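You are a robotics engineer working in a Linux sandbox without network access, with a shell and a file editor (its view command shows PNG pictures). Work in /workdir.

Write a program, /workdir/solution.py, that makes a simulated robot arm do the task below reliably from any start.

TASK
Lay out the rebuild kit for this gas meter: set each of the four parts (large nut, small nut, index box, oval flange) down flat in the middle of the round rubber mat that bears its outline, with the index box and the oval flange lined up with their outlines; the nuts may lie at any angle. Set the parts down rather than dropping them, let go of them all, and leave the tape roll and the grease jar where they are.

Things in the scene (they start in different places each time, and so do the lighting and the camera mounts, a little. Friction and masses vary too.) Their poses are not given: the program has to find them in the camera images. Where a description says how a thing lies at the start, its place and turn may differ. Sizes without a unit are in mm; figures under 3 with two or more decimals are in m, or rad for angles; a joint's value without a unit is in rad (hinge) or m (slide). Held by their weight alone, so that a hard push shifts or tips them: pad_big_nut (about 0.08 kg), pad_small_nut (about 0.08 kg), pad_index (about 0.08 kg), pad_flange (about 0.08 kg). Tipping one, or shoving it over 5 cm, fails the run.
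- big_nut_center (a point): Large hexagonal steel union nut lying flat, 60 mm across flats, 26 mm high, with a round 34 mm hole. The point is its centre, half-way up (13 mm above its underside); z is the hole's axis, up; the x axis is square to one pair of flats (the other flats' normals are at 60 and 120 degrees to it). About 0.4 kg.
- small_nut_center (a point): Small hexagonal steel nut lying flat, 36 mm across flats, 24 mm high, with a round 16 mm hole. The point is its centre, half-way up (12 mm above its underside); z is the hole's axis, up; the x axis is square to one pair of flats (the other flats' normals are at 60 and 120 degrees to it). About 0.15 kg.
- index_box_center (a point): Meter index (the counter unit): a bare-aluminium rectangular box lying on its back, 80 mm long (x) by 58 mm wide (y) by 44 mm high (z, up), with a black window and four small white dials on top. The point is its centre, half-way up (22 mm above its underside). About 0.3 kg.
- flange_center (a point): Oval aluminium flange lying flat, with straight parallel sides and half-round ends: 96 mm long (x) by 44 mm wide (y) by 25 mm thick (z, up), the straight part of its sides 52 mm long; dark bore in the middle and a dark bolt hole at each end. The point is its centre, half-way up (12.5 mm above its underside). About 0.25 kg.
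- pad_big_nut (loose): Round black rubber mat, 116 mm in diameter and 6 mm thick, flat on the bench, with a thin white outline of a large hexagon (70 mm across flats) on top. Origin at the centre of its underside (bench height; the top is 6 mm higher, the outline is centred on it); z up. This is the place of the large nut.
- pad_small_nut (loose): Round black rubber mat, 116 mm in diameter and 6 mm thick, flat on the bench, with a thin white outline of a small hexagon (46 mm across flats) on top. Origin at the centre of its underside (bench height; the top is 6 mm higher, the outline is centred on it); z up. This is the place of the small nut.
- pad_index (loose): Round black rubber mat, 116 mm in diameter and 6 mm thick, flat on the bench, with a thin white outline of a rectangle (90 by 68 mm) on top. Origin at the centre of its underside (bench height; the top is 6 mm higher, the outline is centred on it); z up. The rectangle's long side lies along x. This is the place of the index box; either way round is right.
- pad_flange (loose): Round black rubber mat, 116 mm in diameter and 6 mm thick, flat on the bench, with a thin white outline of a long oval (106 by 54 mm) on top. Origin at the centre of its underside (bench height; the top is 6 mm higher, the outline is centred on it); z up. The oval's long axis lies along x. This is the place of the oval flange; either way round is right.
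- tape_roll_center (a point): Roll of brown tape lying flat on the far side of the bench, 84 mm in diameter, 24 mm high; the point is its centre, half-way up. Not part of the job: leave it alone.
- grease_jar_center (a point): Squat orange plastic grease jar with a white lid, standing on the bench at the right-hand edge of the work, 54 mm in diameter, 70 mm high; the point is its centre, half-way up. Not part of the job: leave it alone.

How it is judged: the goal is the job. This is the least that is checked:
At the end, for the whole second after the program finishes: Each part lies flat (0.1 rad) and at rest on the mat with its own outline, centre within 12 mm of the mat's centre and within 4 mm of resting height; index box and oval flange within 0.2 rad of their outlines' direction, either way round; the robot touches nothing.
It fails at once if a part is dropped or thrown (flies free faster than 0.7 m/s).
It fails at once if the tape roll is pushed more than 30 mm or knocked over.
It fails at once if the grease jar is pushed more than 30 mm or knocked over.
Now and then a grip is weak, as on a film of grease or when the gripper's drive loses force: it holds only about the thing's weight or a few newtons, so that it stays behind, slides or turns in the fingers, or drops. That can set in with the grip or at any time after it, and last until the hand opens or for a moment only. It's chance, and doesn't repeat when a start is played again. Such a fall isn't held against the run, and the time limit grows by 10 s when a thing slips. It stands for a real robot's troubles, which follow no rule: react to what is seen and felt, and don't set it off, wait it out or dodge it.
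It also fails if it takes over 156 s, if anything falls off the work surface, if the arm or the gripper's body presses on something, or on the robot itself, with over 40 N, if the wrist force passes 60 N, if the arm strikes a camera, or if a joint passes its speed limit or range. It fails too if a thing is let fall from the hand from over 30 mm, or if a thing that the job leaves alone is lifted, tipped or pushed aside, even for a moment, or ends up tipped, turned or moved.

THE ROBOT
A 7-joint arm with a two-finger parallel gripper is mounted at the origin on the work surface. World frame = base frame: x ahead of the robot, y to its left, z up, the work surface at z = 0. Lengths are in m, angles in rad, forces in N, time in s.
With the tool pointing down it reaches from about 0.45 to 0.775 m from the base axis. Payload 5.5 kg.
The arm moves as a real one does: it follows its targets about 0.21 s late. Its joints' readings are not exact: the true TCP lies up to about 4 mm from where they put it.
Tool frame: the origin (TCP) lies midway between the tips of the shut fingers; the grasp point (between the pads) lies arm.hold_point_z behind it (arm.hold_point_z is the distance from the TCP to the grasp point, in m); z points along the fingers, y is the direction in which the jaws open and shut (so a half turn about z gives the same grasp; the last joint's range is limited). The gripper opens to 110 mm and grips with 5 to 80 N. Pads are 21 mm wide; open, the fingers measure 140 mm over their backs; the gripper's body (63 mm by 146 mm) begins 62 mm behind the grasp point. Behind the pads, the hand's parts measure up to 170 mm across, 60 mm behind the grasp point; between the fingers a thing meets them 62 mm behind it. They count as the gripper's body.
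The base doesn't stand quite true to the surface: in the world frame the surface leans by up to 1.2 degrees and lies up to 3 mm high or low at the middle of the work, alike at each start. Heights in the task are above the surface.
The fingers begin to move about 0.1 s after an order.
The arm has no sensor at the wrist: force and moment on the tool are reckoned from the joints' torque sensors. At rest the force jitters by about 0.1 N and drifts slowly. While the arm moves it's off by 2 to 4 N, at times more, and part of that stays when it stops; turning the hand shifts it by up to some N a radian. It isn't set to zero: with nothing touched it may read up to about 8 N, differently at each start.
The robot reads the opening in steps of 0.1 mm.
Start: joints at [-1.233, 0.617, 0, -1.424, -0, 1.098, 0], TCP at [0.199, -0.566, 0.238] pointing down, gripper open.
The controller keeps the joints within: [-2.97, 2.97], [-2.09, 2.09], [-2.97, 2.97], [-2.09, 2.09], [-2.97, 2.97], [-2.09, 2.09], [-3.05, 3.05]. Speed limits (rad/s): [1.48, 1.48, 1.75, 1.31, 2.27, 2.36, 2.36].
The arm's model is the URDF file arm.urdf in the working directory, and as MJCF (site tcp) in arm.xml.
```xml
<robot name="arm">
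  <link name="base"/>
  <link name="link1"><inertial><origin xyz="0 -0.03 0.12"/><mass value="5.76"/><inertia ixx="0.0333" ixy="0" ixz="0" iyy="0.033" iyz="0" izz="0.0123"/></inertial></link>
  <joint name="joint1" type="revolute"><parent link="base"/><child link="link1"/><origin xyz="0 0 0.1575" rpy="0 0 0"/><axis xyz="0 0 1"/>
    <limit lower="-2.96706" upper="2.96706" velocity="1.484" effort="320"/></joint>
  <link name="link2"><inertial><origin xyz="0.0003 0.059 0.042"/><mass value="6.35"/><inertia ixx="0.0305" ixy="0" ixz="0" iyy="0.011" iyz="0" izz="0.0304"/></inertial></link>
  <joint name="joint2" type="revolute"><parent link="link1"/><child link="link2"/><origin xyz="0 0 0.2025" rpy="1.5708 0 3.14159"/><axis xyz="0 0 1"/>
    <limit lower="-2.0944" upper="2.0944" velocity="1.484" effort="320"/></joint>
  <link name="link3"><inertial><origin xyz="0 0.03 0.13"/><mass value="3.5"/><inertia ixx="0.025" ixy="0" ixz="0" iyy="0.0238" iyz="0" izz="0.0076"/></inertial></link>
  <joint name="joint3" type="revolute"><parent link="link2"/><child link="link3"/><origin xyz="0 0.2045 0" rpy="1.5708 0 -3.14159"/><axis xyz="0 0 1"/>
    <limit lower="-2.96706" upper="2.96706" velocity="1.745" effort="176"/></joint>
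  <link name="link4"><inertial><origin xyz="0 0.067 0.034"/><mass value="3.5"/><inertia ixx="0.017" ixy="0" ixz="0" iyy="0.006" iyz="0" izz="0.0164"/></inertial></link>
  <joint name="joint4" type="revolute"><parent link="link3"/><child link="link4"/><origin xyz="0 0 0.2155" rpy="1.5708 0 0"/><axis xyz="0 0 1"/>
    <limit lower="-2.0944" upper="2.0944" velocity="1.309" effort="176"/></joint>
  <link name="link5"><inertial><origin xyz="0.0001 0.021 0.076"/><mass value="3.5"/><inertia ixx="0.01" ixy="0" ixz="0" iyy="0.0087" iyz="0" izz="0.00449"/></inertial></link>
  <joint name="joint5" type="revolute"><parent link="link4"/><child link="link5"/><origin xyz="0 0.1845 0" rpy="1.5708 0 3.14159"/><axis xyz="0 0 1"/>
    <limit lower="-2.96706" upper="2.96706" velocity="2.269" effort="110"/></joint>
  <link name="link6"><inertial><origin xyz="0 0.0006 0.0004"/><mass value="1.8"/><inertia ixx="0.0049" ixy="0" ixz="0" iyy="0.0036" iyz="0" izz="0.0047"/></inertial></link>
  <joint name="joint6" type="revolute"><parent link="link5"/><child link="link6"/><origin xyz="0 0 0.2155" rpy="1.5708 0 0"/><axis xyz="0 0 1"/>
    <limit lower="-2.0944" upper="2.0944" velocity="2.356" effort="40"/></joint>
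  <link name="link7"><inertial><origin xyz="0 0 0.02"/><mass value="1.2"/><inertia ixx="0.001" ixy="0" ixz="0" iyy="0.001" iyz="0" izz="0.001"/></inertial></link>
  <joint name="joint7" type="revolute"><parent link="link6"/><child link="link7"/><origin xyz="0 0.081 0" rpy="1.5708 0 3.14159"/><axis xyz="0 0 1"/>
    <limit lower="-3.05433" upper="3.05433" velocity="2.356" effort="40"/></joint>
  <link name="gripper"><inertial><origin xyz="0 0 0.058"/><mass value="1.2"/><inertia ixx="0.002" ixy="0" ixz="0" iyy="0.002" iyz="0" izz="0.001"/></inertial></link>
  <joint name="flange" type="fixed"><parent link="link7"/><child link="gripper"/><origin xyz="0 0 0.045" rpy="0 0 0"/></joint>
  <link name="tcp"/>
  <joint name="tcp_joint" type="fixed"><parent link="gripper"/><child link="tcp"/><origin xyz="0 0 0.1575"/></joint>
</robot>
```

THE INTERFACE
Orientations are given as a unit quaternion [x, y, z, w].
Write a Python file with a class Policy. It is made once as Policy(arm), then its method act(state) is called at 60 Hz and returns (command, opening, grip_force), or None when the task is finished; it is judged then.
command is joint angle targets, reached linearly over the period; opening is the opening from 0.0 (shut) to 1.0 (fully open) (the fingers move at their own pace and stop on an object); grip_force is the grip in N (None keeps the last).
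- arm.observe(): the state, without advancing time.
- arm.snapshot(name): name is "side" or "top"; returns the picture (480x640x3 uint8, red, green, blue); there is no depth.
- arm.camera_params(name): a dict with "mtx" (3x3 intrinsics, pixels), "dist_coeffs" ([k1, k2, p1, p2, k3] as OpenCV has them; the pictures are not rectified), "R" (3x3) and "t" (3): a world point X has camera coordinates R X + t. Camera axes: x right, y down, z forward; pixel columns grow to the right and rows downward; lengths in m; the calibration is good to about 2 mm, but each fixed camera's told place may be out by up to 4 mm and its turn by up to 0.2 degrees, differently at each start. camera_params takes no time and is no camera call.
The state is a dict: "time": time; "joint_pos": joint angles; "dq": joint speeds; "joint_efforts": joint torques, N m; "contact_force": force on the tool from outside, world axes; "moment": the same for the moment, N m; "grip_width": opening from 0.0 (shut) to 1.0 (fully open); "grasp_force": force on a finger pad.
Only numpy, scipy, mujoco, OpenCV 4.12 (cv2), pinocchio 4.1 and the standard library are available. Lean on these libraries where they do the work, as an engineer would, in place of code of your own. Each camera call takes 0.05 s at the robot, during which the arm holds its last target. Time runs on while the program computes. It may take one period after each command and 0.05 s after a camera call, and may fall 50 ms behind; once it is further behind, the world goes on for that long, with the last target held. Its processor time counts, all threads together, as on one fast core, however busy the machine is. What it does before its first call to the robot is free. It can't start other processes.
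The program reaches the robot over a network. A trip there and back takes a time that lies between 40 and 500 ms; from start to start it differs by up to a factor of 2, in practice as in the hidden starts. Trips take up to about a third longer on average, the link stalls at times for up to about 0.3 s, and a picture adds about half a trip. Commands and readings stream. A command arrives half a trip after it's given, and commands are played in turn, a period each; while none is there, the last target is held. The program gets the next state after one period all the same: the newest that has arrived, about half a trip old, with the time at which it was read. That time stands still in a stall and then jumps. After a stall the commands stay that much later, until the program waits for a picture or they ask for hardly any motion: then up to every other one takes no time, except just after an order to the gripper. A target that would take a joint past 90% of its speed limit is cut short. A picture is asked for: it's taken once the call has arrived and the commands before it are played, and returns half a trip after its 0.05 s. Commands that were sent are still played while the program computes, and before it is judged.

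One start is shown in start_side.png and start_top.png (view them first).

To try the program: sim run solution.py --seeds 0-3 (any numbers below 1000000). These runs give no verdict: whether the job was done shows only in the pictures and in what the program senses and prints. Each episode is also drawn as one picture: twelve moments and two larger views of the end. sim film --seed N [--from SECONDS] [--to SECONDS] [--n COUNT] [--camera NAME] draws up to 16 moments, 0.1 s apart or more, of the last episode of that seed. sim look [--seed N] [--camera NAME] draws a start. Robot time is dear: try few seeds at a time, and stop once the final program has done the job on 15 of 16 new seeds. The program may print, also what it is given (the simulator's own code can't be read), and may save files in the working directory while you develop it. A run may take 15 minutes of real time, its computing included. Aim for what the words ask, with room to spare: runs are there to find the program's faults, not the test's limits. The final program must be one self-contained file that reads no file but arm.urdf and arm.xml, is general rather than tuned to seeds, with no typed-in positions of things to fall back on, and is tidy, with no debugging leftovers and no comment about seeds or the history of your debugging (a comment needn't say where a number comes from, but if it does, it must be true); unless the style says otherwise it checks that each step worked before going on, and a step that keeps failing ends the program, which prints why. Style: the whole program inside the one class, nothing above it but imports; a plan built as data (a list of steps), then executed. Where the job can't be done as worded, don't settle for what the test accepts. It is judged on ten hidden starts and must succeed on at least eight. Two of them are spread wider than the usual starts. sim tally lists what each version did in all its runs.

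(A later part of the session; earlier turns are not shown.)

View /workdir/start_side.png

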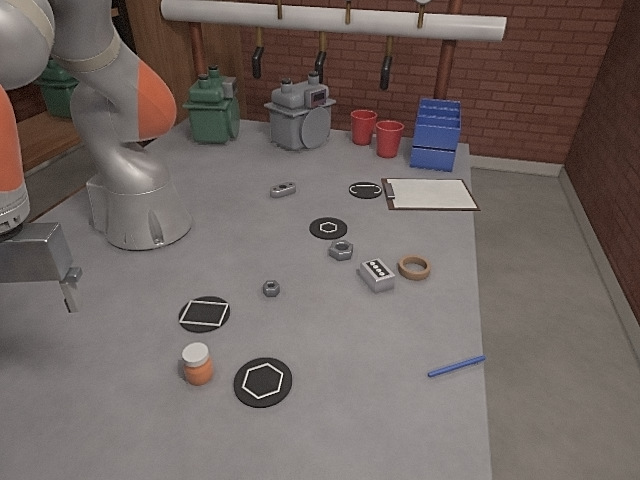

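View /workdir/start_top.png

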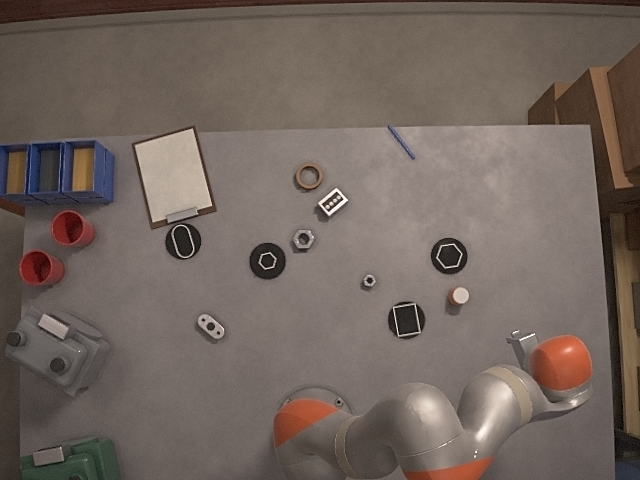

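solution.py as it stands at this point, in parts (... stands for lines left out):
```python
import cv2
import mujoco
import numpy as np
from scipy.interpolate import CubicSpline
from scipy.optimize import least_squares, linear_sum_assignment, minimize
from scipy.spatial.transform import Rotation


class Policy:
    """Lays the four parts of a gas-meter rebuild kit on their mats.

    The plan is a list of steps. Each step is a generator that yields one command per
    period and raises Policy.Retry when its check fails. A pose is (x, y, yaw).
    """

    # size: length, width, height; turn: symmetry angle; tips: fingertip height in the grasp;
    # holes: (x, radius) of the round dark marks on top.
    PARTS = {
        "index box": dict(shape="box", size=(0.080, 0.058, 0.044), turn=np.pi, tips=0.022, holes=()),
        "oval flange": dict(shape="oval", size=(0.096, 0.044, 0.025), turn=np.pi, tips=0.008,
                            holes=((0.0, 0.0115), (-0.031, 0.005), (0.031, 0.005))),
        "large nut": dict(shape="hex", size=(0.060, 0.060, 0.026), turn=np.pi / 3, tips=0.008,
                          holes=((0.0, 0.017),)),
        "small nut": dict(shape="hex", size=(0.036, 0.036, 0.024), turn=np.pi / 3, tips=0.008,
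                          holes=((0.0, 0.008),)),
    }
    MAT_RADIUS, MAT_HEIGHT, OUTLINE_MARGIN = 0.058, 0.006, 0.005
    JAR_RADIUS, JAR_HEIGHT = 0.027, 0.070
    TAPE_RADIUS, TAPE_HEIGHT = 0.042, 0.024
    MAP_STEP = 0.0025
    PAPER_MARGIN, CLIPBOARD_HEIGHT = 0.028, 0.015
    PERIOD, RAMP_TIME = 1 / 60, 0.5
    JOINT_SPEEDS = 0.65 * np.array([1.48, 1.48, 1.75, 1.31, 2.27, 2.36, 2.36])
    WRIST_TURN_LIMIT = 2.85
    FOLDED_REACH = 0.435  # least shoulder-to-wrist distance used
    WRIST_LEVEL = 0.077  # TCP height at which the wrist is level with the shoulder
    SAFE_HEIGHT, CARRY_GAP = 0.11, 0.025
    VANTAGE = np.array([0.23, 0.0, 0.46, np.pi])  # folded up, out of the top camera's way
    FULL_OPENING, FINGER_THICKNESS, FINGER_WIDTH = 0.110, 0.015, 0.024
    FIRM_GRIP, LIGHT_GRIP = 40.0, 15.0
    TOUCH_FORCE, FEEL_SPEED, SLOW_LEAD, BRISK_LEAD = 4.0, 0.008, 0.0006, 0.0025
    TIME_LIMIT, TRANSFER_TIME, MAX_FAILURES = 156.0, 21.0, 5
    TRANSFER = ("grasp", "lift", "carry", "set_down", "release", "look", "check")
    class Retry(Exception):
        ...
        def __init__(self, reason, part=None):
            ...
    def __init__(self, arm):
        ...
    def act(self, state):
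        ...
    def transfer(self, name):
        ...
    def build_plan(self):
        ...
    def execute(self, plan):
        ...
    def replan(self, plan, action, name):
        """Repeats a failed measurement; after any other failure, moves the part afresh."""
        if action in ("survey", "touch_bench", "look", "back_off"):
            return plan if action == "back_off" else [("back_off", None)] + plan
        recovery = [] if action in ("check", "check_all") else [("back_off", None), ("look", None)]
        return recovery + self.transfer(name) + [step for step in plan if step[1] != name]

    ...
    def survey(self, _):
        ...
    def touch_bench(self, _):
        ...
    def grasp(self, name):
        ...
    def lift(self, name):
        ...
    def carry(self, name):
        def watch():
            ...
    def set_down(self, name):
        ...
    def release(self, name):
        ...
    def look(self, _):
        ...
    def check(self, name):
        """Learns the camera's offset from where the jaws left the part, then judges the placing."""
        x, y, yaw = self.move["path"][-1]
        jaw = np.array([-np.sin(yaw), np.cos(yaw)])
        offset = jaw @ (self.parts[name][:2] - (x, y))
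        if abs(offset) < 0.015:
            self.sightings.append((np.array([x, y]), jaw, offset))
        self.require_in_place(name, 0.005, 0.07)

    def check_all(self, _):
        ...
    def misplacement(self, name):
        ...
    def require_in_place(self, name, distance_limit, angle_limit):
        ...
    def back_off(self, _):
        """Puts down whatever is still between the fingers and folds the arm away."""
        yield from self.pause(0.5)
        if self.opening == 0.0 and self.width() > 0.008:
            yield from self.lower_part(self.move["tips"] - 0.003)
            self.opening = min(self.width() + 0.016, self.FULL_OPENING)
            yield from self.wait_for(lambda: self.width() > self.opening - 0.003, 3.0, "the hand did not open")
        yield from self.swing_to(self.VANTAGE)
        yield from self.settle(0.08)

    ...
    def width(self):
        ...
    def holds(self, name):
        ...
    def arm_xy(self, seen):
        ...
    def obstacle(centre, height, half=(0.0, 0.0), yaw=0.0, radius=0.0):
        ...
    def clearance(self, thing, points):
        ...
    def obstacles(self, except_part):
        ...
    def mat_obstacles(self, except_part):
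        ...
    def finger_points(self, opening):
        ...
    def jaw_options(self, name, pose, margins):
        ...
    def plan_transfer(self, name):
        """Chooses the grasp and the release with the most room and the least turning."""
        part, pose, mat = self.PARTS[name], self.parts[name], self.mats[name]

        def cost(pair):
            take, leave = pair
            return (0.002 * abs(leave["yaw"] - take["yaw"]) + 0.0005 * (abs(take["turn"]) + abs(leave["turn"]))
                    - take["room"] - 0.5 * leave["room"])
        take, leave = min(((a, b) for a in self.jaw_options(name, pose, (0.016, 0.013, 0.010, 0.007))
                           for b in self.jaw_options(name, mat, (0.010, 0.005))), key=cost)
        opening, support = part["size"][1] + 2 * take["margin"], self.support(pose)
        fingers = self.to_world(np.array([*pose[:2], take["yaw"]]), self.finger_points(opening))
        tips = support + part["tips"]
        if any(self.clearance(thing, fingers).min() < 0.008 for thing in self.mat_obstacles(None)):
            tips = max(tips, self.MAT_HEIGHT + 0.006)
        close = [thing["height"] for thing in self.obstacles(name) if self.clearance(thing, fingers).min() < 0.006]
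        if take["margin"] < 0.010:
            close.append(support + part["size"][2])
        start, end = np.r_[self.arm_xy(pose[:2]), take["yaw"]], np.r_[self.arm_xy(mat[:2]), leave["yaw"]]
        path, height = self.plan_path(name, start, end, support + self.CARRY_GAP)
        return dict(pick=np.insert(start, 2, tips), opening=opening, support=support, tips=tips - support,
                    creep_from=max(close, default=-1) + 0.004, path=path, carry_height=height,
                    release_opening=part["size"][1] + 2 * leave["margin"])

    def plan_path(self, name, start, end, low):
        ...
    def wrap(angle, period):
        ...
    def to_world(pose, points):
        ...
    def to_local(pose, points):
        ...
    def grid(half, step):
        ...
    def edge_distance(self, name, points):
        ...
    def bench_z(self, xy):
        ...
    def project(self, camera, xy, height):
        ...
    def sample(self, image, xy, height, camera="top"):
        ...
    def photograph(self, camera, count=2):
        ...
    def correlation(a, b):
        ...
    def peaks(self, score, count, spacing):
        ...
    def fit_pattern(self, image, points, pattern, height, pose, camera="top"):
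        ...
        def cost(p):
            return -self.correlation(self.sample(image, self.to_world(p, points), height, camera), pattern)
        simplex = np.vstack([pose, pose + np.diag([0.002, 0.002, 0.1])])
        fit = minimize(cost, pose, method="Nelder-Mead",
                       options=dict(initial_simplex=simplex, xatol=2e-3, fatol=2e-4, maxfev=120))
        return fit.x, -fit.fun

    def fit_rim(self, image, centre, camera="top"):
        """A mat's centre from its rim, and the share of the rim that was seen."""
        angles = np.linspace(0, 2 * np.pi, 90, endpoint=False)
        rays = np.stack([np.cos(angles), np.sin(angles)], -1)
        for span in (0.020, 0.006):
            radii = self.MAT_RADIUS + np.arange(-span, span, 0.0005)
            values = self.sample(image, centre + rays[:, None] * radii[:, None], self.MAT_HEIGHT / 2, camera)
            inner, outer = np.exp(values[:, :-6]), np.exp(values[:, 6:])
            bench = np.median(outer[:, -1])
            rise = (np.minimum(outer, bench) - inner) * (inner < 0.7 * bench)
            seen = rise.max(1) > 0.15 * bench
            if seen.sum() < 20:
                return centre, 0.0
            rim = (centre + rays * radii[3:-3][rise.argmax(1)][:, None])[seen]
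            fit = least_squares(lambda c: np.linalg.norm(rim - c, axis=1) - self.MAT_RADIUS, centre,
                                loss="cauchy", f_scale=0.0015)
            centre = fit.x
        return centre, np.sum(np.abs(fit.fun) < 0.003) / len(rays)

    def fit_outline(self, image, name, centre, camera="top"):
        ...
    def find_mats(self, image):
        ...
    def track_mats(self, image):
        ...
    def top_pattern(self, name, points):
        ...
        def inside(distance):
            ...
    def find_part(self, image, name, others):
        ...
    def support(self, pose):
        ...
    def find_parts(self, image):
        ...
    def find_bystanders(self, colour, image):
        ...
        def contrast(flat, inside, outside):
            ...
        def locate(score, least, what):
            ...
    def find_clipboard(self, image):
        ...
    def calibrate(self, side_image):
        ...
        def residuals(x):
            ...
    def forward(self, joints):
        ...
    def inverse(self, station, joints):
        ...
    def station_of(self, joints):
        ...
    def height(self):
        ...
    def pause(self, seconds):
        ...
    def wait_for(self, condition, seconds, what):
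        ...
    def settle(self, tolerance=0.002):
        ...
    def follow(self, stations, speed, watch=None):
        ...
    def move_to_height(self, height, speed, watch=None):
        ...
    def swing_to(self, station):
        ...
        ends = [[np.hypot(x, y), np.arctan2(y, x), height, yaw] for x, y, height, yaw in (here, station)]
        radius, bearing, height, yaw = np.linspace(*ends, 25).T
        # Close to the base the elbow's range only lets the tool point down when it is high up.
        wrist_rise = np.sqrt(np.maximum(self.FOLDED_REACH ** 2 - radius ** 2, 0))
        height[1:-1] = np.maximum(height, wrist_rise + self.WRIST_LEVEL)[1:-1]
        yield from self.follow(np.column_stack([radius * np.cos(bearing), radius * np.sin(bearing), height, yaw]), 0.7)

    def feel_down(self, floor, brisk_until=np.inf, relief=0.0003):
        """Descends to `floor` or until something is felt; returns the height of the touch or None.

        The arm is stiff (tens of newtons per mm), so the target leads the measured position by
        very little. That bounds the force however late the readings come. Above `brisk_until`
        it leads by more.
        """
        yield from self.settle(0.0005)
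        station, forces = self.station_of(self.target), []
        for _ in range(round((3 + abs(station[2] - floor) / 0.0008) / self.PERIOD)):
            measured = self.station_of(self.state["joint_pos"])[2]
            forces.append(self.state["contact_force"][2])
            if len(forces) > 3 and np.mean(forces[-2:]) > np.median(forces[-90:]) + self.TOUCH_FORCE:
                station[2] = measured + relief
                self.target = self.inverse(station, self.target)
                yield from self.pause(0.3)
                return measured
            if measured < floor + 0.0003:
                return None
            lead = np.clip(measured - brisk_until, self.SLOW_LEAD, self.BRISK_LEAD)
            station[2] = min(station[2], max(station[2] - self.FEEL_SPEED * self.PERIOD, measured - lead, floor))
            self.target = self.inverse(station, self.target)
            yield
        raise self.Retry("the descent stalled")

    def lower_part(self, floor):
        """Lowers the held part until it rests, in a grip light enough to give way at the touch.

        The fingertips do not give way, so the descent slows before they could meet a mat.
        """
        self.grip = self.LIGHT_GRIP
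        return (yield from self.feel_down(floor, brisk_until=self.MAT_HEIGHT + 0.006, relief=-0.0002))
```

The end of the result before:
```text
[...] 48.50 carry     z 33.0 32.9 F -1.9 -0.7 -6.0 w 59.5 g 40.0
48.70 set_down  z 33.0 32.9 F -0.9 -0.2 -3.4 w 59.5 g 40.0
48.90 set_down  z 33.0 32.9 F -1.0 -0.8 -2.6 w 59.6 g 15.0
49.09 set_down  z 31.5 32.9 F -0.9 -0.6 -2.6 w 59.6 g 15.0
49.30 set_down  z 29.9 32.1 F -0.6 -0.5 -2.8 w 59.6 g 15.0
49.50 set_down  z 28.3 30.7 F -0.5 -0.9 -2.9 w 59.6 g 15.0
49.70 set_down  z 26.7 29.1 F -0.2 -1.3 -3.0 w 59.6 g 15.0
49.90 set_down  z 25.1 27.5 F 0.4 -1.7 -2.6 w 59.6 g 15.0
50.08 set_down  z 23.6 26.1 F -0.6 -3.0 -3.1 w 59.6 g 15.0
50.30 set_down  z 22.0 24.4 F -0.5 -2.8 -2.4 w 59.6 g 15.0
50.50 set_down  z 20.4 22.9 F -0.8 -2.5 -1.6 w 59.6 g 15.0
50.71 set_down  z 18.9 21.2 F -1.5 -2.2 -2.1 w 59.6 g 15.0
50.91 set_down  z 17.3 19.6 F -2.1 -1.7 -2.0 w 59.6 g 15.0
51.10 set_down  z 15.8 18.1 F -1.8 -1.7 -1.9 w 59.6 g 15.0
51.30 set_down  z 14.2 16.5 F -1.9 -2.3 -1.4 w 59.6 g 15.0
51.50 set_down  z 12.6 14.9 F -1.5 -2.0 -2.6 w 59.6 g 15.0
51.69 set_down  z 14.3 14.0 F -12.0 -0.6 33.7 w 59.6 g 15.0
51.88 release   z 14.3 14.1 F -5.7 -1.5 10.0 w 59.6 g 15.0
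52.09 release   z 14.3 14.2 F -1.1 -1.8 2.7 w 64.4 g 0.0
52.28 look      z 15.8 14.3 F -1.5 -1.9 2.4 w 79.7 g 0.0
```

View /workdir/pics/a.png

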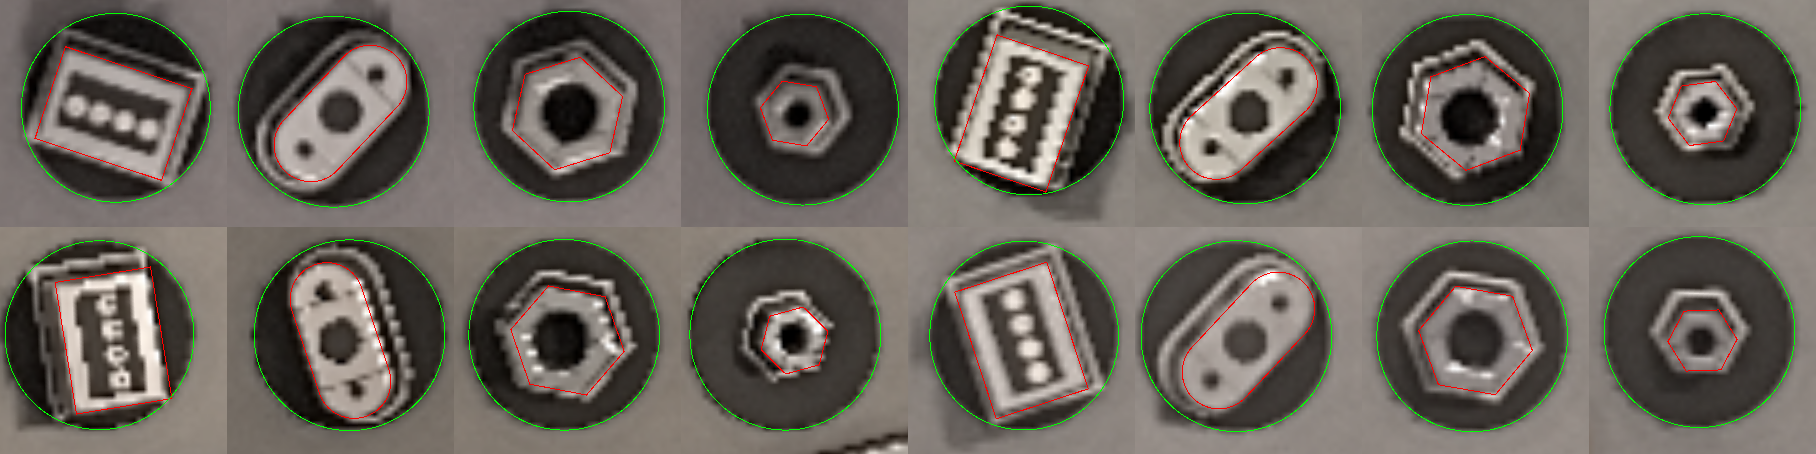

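```bash
cd /workdir; python3 - <<'E'
s=open('solution.py').read()
def R(a,b):
    global s
    assert s.count(a)==1,a
    s=s.replace(a,b)
R('''        self.require_in_place(name, 0.005, 0.07)
''','''        if self.PARTS[name]["shape"] == "hex":
            self.parts[name][2] = yaw  # the jaws tell a nut's angle better than a picture of it on its outline
        self.require_in_place(name, 0.005, 0.07)
''')
R('''        if action in ("survey", "touch_bench", "look", "back_off"):
            return plan if action == "back_off" else [("back_off", None)] + plan
''','''        if action == "back_off":
            return plan
        if action in ("survey", "touch_bench", "look"):
            return [("back_off", None)] + plan
''')
R('''    The plan is a list of steps. Each step is a generator that yields one command per
    period and raises Policy.Retry when its check fails. A pose is (x, y, yaw).''','''    The plan is a list of (action, part) steps. An action that takes time is a generator that
    yields once per period; any action raises Policy.Retry when its check fails, and the plan is
    then amended. A pose is (x, y, yaw).''')
R('''    def fit_rim(''','''    def fit_rim(''')
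open('solution.py','w').write(s)
E
sed -n 1,235p solution.py; awk 'length>120' solution.py; wc -l solution.py
```

```bash
cd /workdir; sim run solution.py --seeds 100-103
```

```text
import cv2
import mujoco
import numpy as np
from scipy.interpolate import CubicSpline
from scipy.optimize import least_squares, linear_sum_assignment, minimize
from scipy.spatial.transform import Rotation


class Policy:
    """Lays the four parts of a gas-meter rebuild kit on their mats.

    The plan is a list of (action, part) steps. An action that takes time is a generator that
    yields once per period; any action raises Policy.Retry when its check fails, and the plan is
    then amended. A pose is (x, y, yaw).
    """

    # size: length, width, height; turn: symmetry angle; tips: fingertip height in the grasp;
    # holes: (x, radius) of the round dark marks on top.
    PARTS = {
        "index box": dict(shape="box", size=(0.080, 0.058, 0.044), turn=np.pi, tips=0.022, holes=()),
        "oval flange": dict(shape="oval", size=(0.096, 0.044, 0.025), turn=np.pi, tips=0.008,
                            holes=((0.0, 0.0115), (-0.031, 0.005), (0.031, 0.005))),
        "large nut": dict(shape="hex", size=(0.060, 0.060, 0.026), turn=np.pi / 3, tips=0.008,
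                          holes=((0.0, 0.017),)),
        "small nut": dict(shape="hex", size=(0.036, 0.036, 0.024), turn=np.pi / 3, tips=0.008,
                          holes=((0.0, 0.008),)),
    }
    MAT_RADIUS, MAT_HEIGHT, OUTLINE_MARGIN = 0.058, 0.006, 0.005
    JAR_RADIUS, JAR_HEIGHT = 0.027, 0.070
    TAPE_RADIUS, TAPE_HEIGHT = 0.042, 0.024
    MAP_STEP = 0.0025
    PAPER_MARGIN, CLIPBOARD_HEIGHT = 0.028, 0.015

    PERIOD, RAMP_TIME = 1 / 60, 0.5
    JOINT_SPEEDS = 0.65 * np.array([1.48, 1.48, 1.75, 1.31, 2.27, 2.36, 2.36])
    WRIST_TURN_LIMIT = 2.85
    FOLDED_REACH = 0.435  # least shoulder-to-wrist distance used
    WRIST_LEVEL = 0.077  # TCP height at which the wrist is level with the shoulder
    SAFE_HEIGHT, CARRY_GAP = 0.11, 0.025
    VANTAGE = np.array([0.23, 0.0, 0.46, np.pi])  # folded up, out of the top camera's way

    FULL_OPENING, FINGER_THICKNESS, FINGER_WIDTH = 0.110, 0.015, 0.024
    FIRM_GRIP, LIGHT_GRIP = 40.0, 15.0
    TOUCH_FORCE, FEEL_SPEED, SLOW_LEAD, BRISK_LEAD = 4.0, 0.008, 0.0006, 0.0025

    TIME_LIMIT, TRANSFER_TIME, MAX_FAILURES = 156.0, 21.0, 5
    TRANSFER = ("grasp", "lift", "carry", "set_down", "release", "look", "check")

    class Retry(Exception):
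        """A step's check failed; `part` names the part to move again, if not the step's own."""

        def __init__(self, reason, part=None):
            super().__init__(reason)
            self.part = part

    def __init__(self, arm):
        cv2.setNumThreads(1)
        self.arm = arm
        self.model = mujoco.MjModel.from_xml_path("arm.xml")
        self.data = mujoco.MjData(self.model)
        self.map = self.grid(0.85, self.MAP_STEP)[360:]
        self.map_radius = np.linalg.norm(self.map, axis=-1)
        bearing = np.arctan2(self.map[..., 1], self.map[..., 0])
        self.work_area = (self.map_radius > 0.38) & (self.map_radius < 0.83) & (np.abs(bearing) < 1.2)

        self.cameras = {name: arm.camera_params(name) for name in ("top", "side")}
        self.plane = np.zeros(3)  # bench height at the origin and its slopes along x and y
        self.touch_offset = 0.0  # bench height as felt, less its height as seen
        self.sightings = []  # (place, direction, offset) of the picture against the arm
        self.mats, self.parts, self.bystanders = {}, {}, []

        self.state = self.target = None
        self.opening, self.grip = self.FULL_OPENING, self.FIRM_GRIP
        self.move = None  # the planned stations and path of the transfer under way
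        self.program = self.execute(self.build_plan())

    def act(self, state):
        self.state = state
        if self.target is None:
            self.target = np.array(state["joint_pos"], float)
        try:
            next(self.program)
        except StopIteration:
            return None
        return self.target.copy(), self.opening / self.FULL_OPENING, self.grip

    # ------------------------------------------------------------------ plan

    def transfer(self, name):
        return [(action, name) for action in self.TRANSFER]

    def build_plan(self):
        """The parts that need the best aim go last, when the others have shown the camera's offset."""
        order = ("oval flange", "large nut", "index box", "small nut")
        moves = [step for name in order for step in self.transfer(name)]
        return [("survey", None), ("touch_bench", None), *moves, ("check_all", None)]

    def execute(self, plan):
        failures = {}
        while plan:
            action, name = plan[0]
            try:
                yield from getattr(self, action)(name) or ()
                plan.pop(0)
            except self.Retry as failure:
                name = failure.part or name
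                count = failures[action, name] = failures.get((action, name), 0) + 1
                print(f"{self.state['time']:.1f} s: {action} failed: {failure}")
                if count >= self.MAX_FAILURES:
                    print(f"Giving up: {action} failed {count} times: {failure}")
                    return
                plan = self.replan(plan, action, name)

    def replan(self, plan, action, name):
        """Repeats a failed measurement; after any other failure, moves the part afresh."""
        if action == "back_off":
            return plan
        if action in ("survey", "touch_bench", "look"):
            return [("back_off", None)] + plan
        recovery = [] if action in ("check", "check_all") else [("back_off", None), ("look", None)]
        return recovery + self.transfer(name) + [step for step in plan if step[1] != name]

    # ------------------------------------------------------------------ steps

    def survey(self, _):
        colour, image = self.photograph("top")
        self.mats = self.find_mats(image)
        self.calibrate(self.photograph("side")[1])
        self.parts = self.find_parts(image)
        self.bystanders = self.find_bystanders(colour, image) + self.find_clipboard(image)

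    def touch_bench(self, _):
        """Feels for the bench with shut fingers at a clear spot in the middle of the work."""
        spots = self.map[self.work_area & (np.abs(self.map_radius - 0.62) < 0.06)]
        things = self.obstacles(None) + self.mat_obstacles(None)
        room = np.min([self.clearance(thing, spots) - (0.07 if thing["height"] > 0.05 else 0)
                       for thing in things], 0)
        middle = np.mean([pose[:2] for pose in self.parts.values()], 0)
        x, y = spots[np.argmax(np.minimum(room, 0.045) - 0.02 * np.linalg.norm(spots - middle, axis=1))]
        self.opening = 0.0
        yield from self.swing_to(np.array([x, y, self.SAFE_HEIGHT, np.arctan2(y, x) + np.pi]))
        yield from self.move_to_height(0.011, 0.2)
        contact = yield from self.feel_down(-0.012)
        if contact is None:
            raise self.Retry("the fingers did not meet the bench")
        self.touch_offset += contact

    def grasp(self, name):
        self.move = move = self.plan_transfer(name)
        pick, part = move["pick"], self.PARTS[name]
        self.opening, self.grip = move["opening"], self.FIRM_GRIP
        yield from self.swing_to(np.array([*pick[:2], self.SAFE_HEIGHT, pick[3]]))
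        yield from self.settle(0.01)
        yield from self.wait_for(lambda: abs(self.width() - self.opening) < 0.003, 2.0, "the hand did not open")
        yield from self.move_to_height(max(pick[2], move["creep_from"]), 0.12)
        if move["creep_from"] > pick[2]:
            contact = yield from self.feel_down(pick[2])
            if contact is not None and contact > move["support"] + part["size"][2] - 0.010:
                raise self.Retry(f"a finger met something on the way down to the {name}")
        yield from self.settle()
        move["tips"] = self.height() - move["support"]
        self.opening = 0.0
        yield from self.pause(0.8)
        yield from self.wait_for(lambda: self.holds(name), 1.5, f"the fingers did not close on the {name}")
        yield from self.pause(0.2)

    def lift(self, name):
        yield from self.move_to_height(self.move["carry_height"] + self.move["tips"], 0.08)
        yield from self.settle(0.004)
        if not self.holds(name):
            raise self.Retry(f"the {name} stayed behind")

    def carry(self, name):
        def watch():
            if self.width() < self.PARTS[name]["size"][1] - 0.004:
                raise self.Retry(f"the {name} slipped out of the fingers")
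        path = np.insert(self.move["path"], 2, self.height(), axis=1)
        yield from self.follow(path, 0.25, watch)
        yield from self.move_to_height(min(self.height(), self.CARRY_GAP + self.move["tips"]), 0.1, watch)
        yield from self.settle(0.004)
        watch()

    def set_down(self, name):
        contact = yield from self.lower_part(self.MAT_HEIGHT + self.move["tips"] - 0.007)
        if self.width() < self.PARTS[name]["size"][1] - 0.004:
            raise self.Retry(f"the {name} slipped out of the fingers")
        if contact is None:
            print(f"No touch was felt under the {name}, though it is lower than its mat: it slid in the fingers.")

    def release(self, name):
        self.opening = self.move["release_opening"]
        yield from self.wait_for(lambda: self.width() > self.opening - 0.003, 3.0,
                                 f"the hand did not let go of the {name}")

    def look(self, _):
        """Folds the arm away and finds the mats and the parts again."""
        yield from self.swing_to(self.VANTAGE)
        yield from self.settle(0.08)
        _, image = self.photograph("top")
        self.track_mats(image)
        self.parts = self.find_parts(image)

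    def check(self, name):
        """Learns the camera's offset from where the jaws left the part, then judges the placing."""
        x, y, yaw = self.move["path"][-1]
        jaw = np.array([-np.sin(yaw), np.cos(yaw)])
        offset = jaw @ (self.parts[name][:2] - (x, y))
        if abs(offset) < 0.015:
            self.sightings.append((np.array([x, y]), jaw, offset))
        if self.PARTS[name]["shape"] == "hex":
            self.parts[name][2] = yaw  # the jaws tell a nut's angle better than a picture of it on its outline
        self.require_in_place(name, 0.005, 0.07)

    def check_all(self, _):
        for name in self.PARTS:
            self.require_in_place(name, 0.007, 0.10)
        print("Done:", "; ".join("{} {:.1f} mm, {:.2f} rad off".format(name, *self.misplacement(name) * (1000, 1))
                                 for name in self.PARTS))

    def misplacement(self, name):
        """A part's distance and angle from its outline; a nut may lie at any angle."""
        part, mat = self.parts[name], self.mats[name]
        angle = 0.0 if self.PARTS[name]["shape"] == "hex" else abs(self.wrap(part[2] - mat[2], np.pi))
        return np.array([np.linalg.norm(part[:2] - mat[:2]), angle])

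    def require_in_place(self, name, distance_limit, angle_limit):
        distance, angle = self.misplacement(name)
        waiting = sum(self.misplacement(other)[0] > 0.02 for other in self.PARTS if other != name)
        if self.state["time"] + (waiting + 1) * self.TRANSFER_TIME > self.TIME_LIMIT:
            distance_limit, angle_limit = 0.010, 0.16  # no time is left for fine corrections
        if distance > distance_limit or angle > angle_limit:
            raise self.Retry(f"the {name} lies {distance * 1000:.1f} mm and {angle:.2f} rad off its outline", name)

    def back_off(self, _):
        """Puts down whatever is still between the fingers and folds the arm away."""
748 solution.py
```

```text
seed 100: ran (104.73 s, 7.05 s of it while the program computed)
  peaks (forces smoothed over 0.04 s; joint_speed as a share of its limit): {'wrist_N': 29.57, 'joint_speed': 0.65}
  printed:
    25.8 s: check failed: the oval flange lies 8.5 mm and 0.01 rad off its outline
    56.4 s: check failed: the large nut lies 5.9 mm and 0.00 rad off its outline
    Done: index box 2.4 mm, 0.01 rad off; oval flange 0.3 mm, 0.02 rad off; large nut 0.5 mm, 0.00 rad off; small nut 4.3 mm, 0.00 rad off
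seed 101: ran (87.33 s, 6.06 s of it while the program computed)
  peaks (forces smoothed over 0.04 s; joint_speed as a share of its limit): {'wrist_N': 29.46, 'joint_speed': 0.65}
  printed:
    26.7 s: check failed: the oval flange lies 6.1 mm and 0.02 rad off its outline
    Done: index box 1.6 mm, 0.00 rad off; oval flange 1.0 mm, 0.00 rad off; large nut 2.0 mm, 0.00 rad off; small nut 2.0 mm, 0.00 rad off
seed 102: ran (78.63 s, 5.07 s of it while the program computed)
  peaks (forces smoothed over 0.04 s; joint_speed as a share of its limit): {'wrist_N': 29.89, 'joint_speed': 0.65}
  printed:
    No touch was felt under the index box, though it is lower than its mat: it slid in the fingers.
    Done: index box 2.1 mm, 0.02 rad off; oval flange 3.4 mm, 0.01 rad off; large nut 3.8 mm, 0.00 rad off; small nut 1.0 mm, 0.00 rad off
seed 103: ran (77.93 s, 5.13 s of it while the program computed)
  peaks (forces smoothed over 0.04 s; joint_speed as a share of its limit): {'wrist_N': 30.14, 'joint_speed': 0.65}
  printed:
    Done: index box 3.3 mm, 0.00 rad off; oval flange 1.5 mm, 0.00 rad off; large nut 3.6 mm, 0.00 rad off; small nut 4.8 mm, 0.00 rad off
seed 100 drawn, picture: /workdir/pics/film_25_100.png
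seed 101 drawn, picture: /workdir/pics/film_25_101.png
seed 102 drawn, picture: /workdir/pics/film_25_102.png
seed 103 drawn, picture: /workdir/pics/film_25_103.png
4 run
```

```bash
cd /workdir; python3 - <<'E'
s=open('solution.py').read()
def R(a,b):
    global s
    assert s.count(a)==1,a
    s=s.replace(a,b)
R("tips=0.022","tips=0.025")
R("0.11, 0.025","0.11, 0.028")
R('''        yield from self.move_to_height(min(self.height(), self.CARRY_GAP + self.move["tips"]), 0.1, watch)
''','''        clear = self.MAT_HEIGHT + self.PARTS[name]["size"][2] + 0.003  # however far the part has slid
        yield from self.move_to_height(min(self.height(), clear), 0.1, watch)
''')
R('''self.lower_part(self.MAT_HEIGHT + self.move["tips"] - 0.007)''','''self.lower_part(self.MAT_HEIGHT)''')
R('''self.lower_part(self.move["tips"] - 0.003)''','''self.lower_part(0.0)''')
R("return dict(pick=","return dict(name=name, pick=")
R("brisk_until=np.inf, relief","brisk=(0.0, 0.0), relief")
R('''Above `brisk_until`
        it leads by more.''','''Between the two
        heights in `brisk` it leads by more. The descent also ends if the fingers lose what they hold.''')
R("station, forces = self.station_of(self.target), []","station, width, forces = self.station_of(self.target), self.width(), []")
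R('''            if measured < floor + 0.0003:
                return None
            lead = np.clip(measured - brisk_until, self.SLOW_LEAD, self.BRISK_LEAD)
''','''            if measured < floor + 0.0003 or self.width() < width - 0.005:
                return None
            lead = np.clip((measured - brisk[0]) * (measured < brisk[1]), self.SLOW_LEAD, self.BRISK_LEAD)
''')
s=s[:s.index("    def lower_part(")]+'''    def lower_part(self, support):
        """Lowers the held part until it rests, in a grip light enough to give way at the touch.

        The fingertips do not give way, so the descent is slow at the heights where they could
        meet a mat, or the top of the part if it has fallen out.
        """
        self.grip = self.LIGHT_GRIP
        brisk = self.MAT_HEIGHT + 0.006, support + self.PARTS[self.move["name"]]["size"][2] - 0.002
        return (yield from self.feel_down(support + self.move["tips"] - 0.007, brisk, relief=-0.0002))
'''
open('solution.py','w').write(s)
E
sed -n 233,760p solution.py | head -400 | tail -5 >/dev/null; tail -55 solution.py; sim run solution.py --seeds 200-203
```

```text
        for self.target in CubicSpline(times, path)(progress / progress[-1] * times[-1]):
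            yield
            if watch:
                watch()

    def move_to_height(self, height, speed, watch=None):
        here = self.station_of(self.target)
        if abs(height - here[2]) > 0.0003:
            yield from self.follow(np.linspace(here, [*here[:2], height, here[3]], 8), speed, watch)

    def swing_to(self, station):
        """Travels above everything on the bench, in an arc round the base."""
        yield from self.move_to_height(max(self.height(), self.SAFE_HEIGHT), 0.25)
        here = self.station_of(self.target)
        ends = [[np.hypot(x, y), np.arctan2(y, x), height, yaw] for x, y, height, yaw in (here, station)]
        radius, bearing, height, yaw = np.linspace(*ends, 25).T
        # Close to the base the elbow's range only lets the tool point down when it is high up.
        wrist_rise = np.sqrt(np.maximum(self.FOLDED_REACH ** 2 - radius ** 2, 0))
        height[1:-1] = np.maximum(height, wrist_rise + self.WRIST_LEVEL)[1:-1]
        yield from self.follow(np.column_stack([radius * np.cos(bearing), radius * np.sin(bearing), height, yaw]), 0.7)

    def feel_down(self, floor, brisk=(0.0, 0.0), relief=0.0003):
        """Descends to `floor` or until something is felt; returns the height of the touch or None.

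        The arm is stiff (tens of newtons per mm), so the target leads the measured position by
        very little. That bounds the force however late the readings come. Between the two
        heights in `brisk` it leads by more. The descent also ends if the fingers lose what they hold.
        """
        yield from self.settle(0.0005)
        station, width, forces = self.station_of(self.target), self.width(), []
        for _ in range(round((3 + abs(station[2] - floor) / 0.0008) / self.PERIOD)):
            measured = self.station_of(self.state["joint_pos"])[2]
            forces.append(self.state["contact_force"][2])
            if len(forces) > 3 and np.mean(forces[-2:]) > np.median(forces[-90:]) + self.TOUCH_FORCE:
                station[2] = measured + relief
                self.target = self.inverse(station, self.target)
                yield from self.pause(0.3)
                return measured
            if measured < floor + 0.0003 or self.width() < width - 0.005:
                return None
            lead = np.clip((measured - brisk[0]) * (measured < brisk[1]), self.SLOW_LEAD, self.BRISK_LEAD)
            station[2] = min(station[2], max(station[2] - self.FEEL_SPEED * self.PERIOD, measured - lead, floor))
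            self.target = self.inverse(station, self.target)
            yield
        raise self.Retry("the descent stalled")

    def lower_part(self, support):
        """Lowers the held part until it rests, in a grip light enough to give way at the touch.

        The fingertips do not give way, so the descent is slow at the heights where they could
        meet a mat, or the top of the part if it has fallen out.
        """
        self.grip = self.LIGHT_GRIP
        brisk = self.MAT_HEIGHT + 0.006, support + self.PARTS[self.move["name"]]["size"][2] - 0.002
        return (yield from self.feel_down(support + self.move["tips"] - 0.007, brisk, relief=-0.0002))
seed 200: ran (84.96 s, 5.12 s of it while the program computed)
  peaks (forces smoothed over 0.04 s; joint_speed as a share of its limit): {'wrist_N': 27.55, 'joint_speed': 0.65}
  printed:
    Done: index box 2.0 mm, 0.01 rad off; oval flange 3.0 mm, 0.00 rad off; large nut 1.5 mm, 0.00 rad off; small nut 1.6 mm, 0.00 rad off
seed 201: ran (98.03 s, 6.06 s of it while the program computed)
  peaks (forces smoothed over 0.04 s; joint_speed as a share of its limit): {'wrist_N': 29.47, 'joint_speed': 0.65}
  printed:
    61.9 s: check failed: the index box lies 6.7 mm and 0.02 rad off its outline
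    Done: index box 0.8 mm, 0.00 rad off; oval flange 2.4 mm, 0.02 rad off; large nut 3.1 mm, 0.00 rad off; small nut 1.2 mm, 0.00 rad off
seed 202: ran (83.41 s, 5.22 s of it while the program computed)
  peaks (forces smoothed over 0.04 s; joint_speed as a share of its limit): {'wrist_N': 30.06, 'joint_speed': 0.64}
  printed:
    Done: index box 1.3 mm, 0.01 rad off; oval flange 2.3 mm, 0.00 rad off; large nut 3.6 mm, 0.00 rad off; small nut 0.0 mm, 0.00 rad off
seed 203: ran (140.47 s, 8.98 s of it while the program computed)
  peaks (forces smoothed over 0.04 s; joint_speed as a share of its limit): {'wrist_N': 31.71, 'joint_speed': 0.65}
  printed:
    17.8 s: lift failed: the oval flange stayed behind
    28.1 s: lift failed: the oval flange stayed behind
    49.3 s: check failed: the oval flange lies 5.3 mm and 0.01 rad off its outline
    121.1 s: check failed: the small nut lies 5.0 mm and 0.00 rad off its outline
    Done: index box 2.7 mm, 0.02 rad off; oval flange 1.0 mm, 0.02 rad off; large nut 0.9 mm, 0.00 rad off; small nut 0.7 mm, 0.00 rad off
seed 200 drawn, picture: /workdir/pics/film_29_200.png
seed 201 drawn, picture: /workdir/pics/film_29_201.png
seed 202 drawn, picture: /workdir/pics/film_29_202.png
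seed 203 drawn, picture: /workdir/pics/film_29_203.png
4 run
```

```bash
cd /workdir; sim film --seed 203 --from 15.6 --to 29 --n 16 --camera side; sim run solution.py --seeds 204-209
```

```text
picture: /workdir/pics/part_0_203.png
seed 204: ran (98.57 s, 6.09 s of it while the program computed)
  peaks (forces smoothed over 0.04 s; joint_speed as a share of its limit): {'wrist_N': 31.26, 'joint_speed': 0.65}
  printed:
    29.2 s: check failed: the oval flange lies 6.1 mm and 0.00 rad off its outline
    Done: index box 2.8 mm, 0.00 rad off; oval flange 0.5 mm, 0.02 rad off; large nut 4.6 mm, 0.00 rad off; small nut 1.8 mm, 0.00 rad off
seed 205: ran (84.9 s, 5.23 s of it while the program computed)
  peaks (forces smoothed over 0.04 s; joint_speed as a share of its limit): {'wrist_N': 31.31, 'joint_speed': 0.65}
  printed:
    Done: index box 0.9 mm, 0.01 rad off; oval flange 2.0 mm, 0.01 rad off; large nut 3.8 mm, 0.00 rad off; small nut 2.9 mm, 0.00 rad off
seed 206: ran (78.73 s, 5.22 s of it while the program computed)
  peaks (forces smoothed over 0.04 s; joint_speed as a share of its limit): {'wrist_N': 29.74, 'joint_speed': 0.64}
  printed:
    Done: index box 4.0 mm, 0.01 rad off; oval flange 1.0 mm, 0.01 rad off; large nut 0.7 mm, 0.00 rad off; small nut 0.9 mm, 0.00 rad off
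seed 207: ran (84.08 s, 5.08 s of it while the program computed)
  peaks (forces smoothed over 0.04 s; joint_speed as a share of its limit): {'wrist_N': 28.31, 'joint_speed': 0.65}
  printed:
    Done: index box 1.2 mm, 0.01 rad off; oval flange 3.6 mm, 0.01 rad off; large nut 3.2 mm, 0.00 rad off; small nut 2.3 mm, 0.00 rad off
seed 208: ran (81.31 s, 5.01 s of it while the program computed)
  peaks (forces smoothed over 0.04 s; joint_speed as a share of its limit): {'wrist_N': 31.74, 'joint_speed': 0.65}
  printed:
    Done: index box 2.3 mm, 0.01 rad off; oval flange 3.4 mm, 0.03 rad off; large nut 2.2 mm, 0.00 rad off; small nut 1.9 mm, 0.00 rad off
seed 209: ran (67.18 s, 7.92 s of it while the program computed)
  peaks (forces smoothed over 0.04 s; joint_speed as a share of its limit): {'wrist_N': 27.3, 'joint_speed': 0.64}
  printed:
    28.3 s: check failed: the oval flange lies 7.8 mm and 0.01 rad off its outline
    50.4 s: lift failed: the large nut stayed behind
    53.7 s: grasp failed: the arm cannot reach [0.368 0.178 0.11  3.044]
    56.4 s: grasp failed: the arm cannot reach [0.368 0.178 0.11  3.046]
    59.2 s: grasp failed: the arm cannot reach [0.368 0.178 0.11  3.047]
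    61.9 s: grasp failed: the arm cannot reach [0.368 0.178 0.11  3.045]
    64.6 s: grasp failed: the arm cannot reach [0.368 0.178 0.11  3.047]
    Giving up: grasp failed 5 times: the arm cannot reach [0.368 0.178 0.11  3.047]
seed 204 drawn, picture: /workdir/pics/film_35_204.png
seed 205 drawn, picture: /workdir/pics/film_35_205.png
seed 206 drawn, picture: /workdir/pics/film_35_206.png
seed 207 drawn, picture: /workdir/pics/film_35_207.png
seed 208 drawn, picture: /workdir/pics/film_35_208.png
seed 209 drawn, picture: /workdir/pics/film_35_209.png
6 run
```

View /workdir/pics/part_0_203.png

```bash
cd /workdir; sim film --seed 209 --from 48.6 --to 50.8 --n 12 --camera side
```

View /workdir/pics/film_35_209.png

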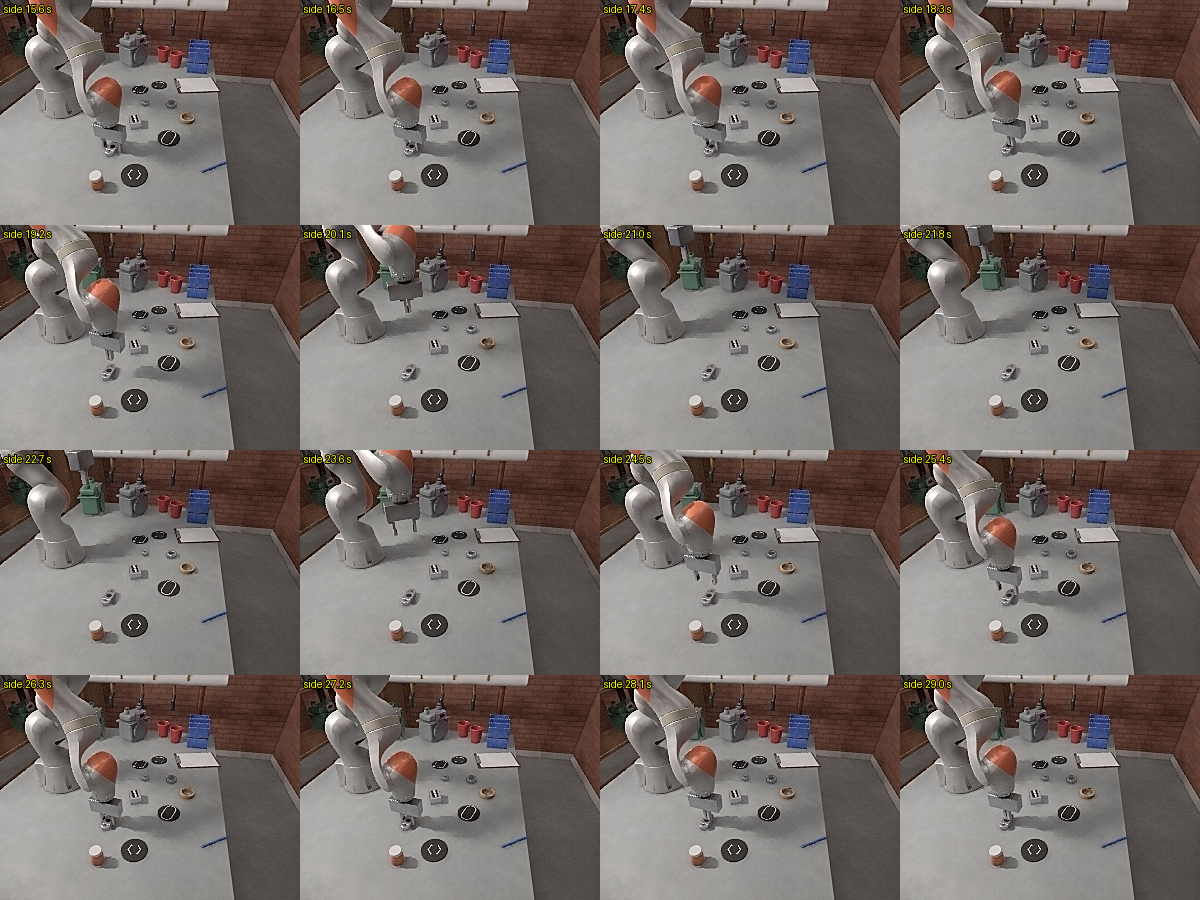

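```text
picture: /workdir/pics/part_1_209.png
```

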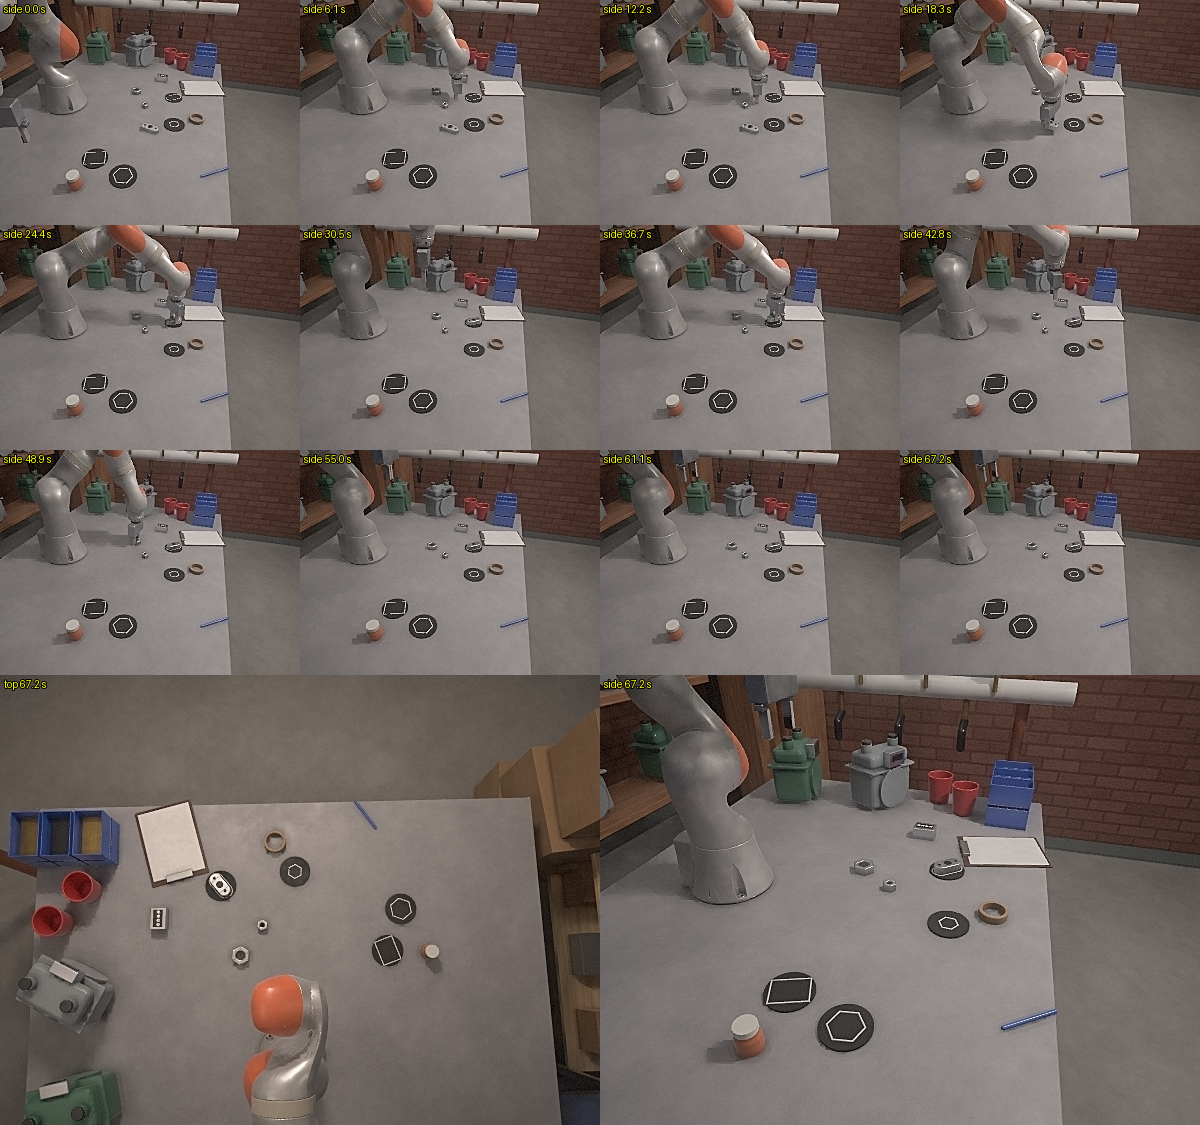

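View /workdir/pics/part_1_209.png

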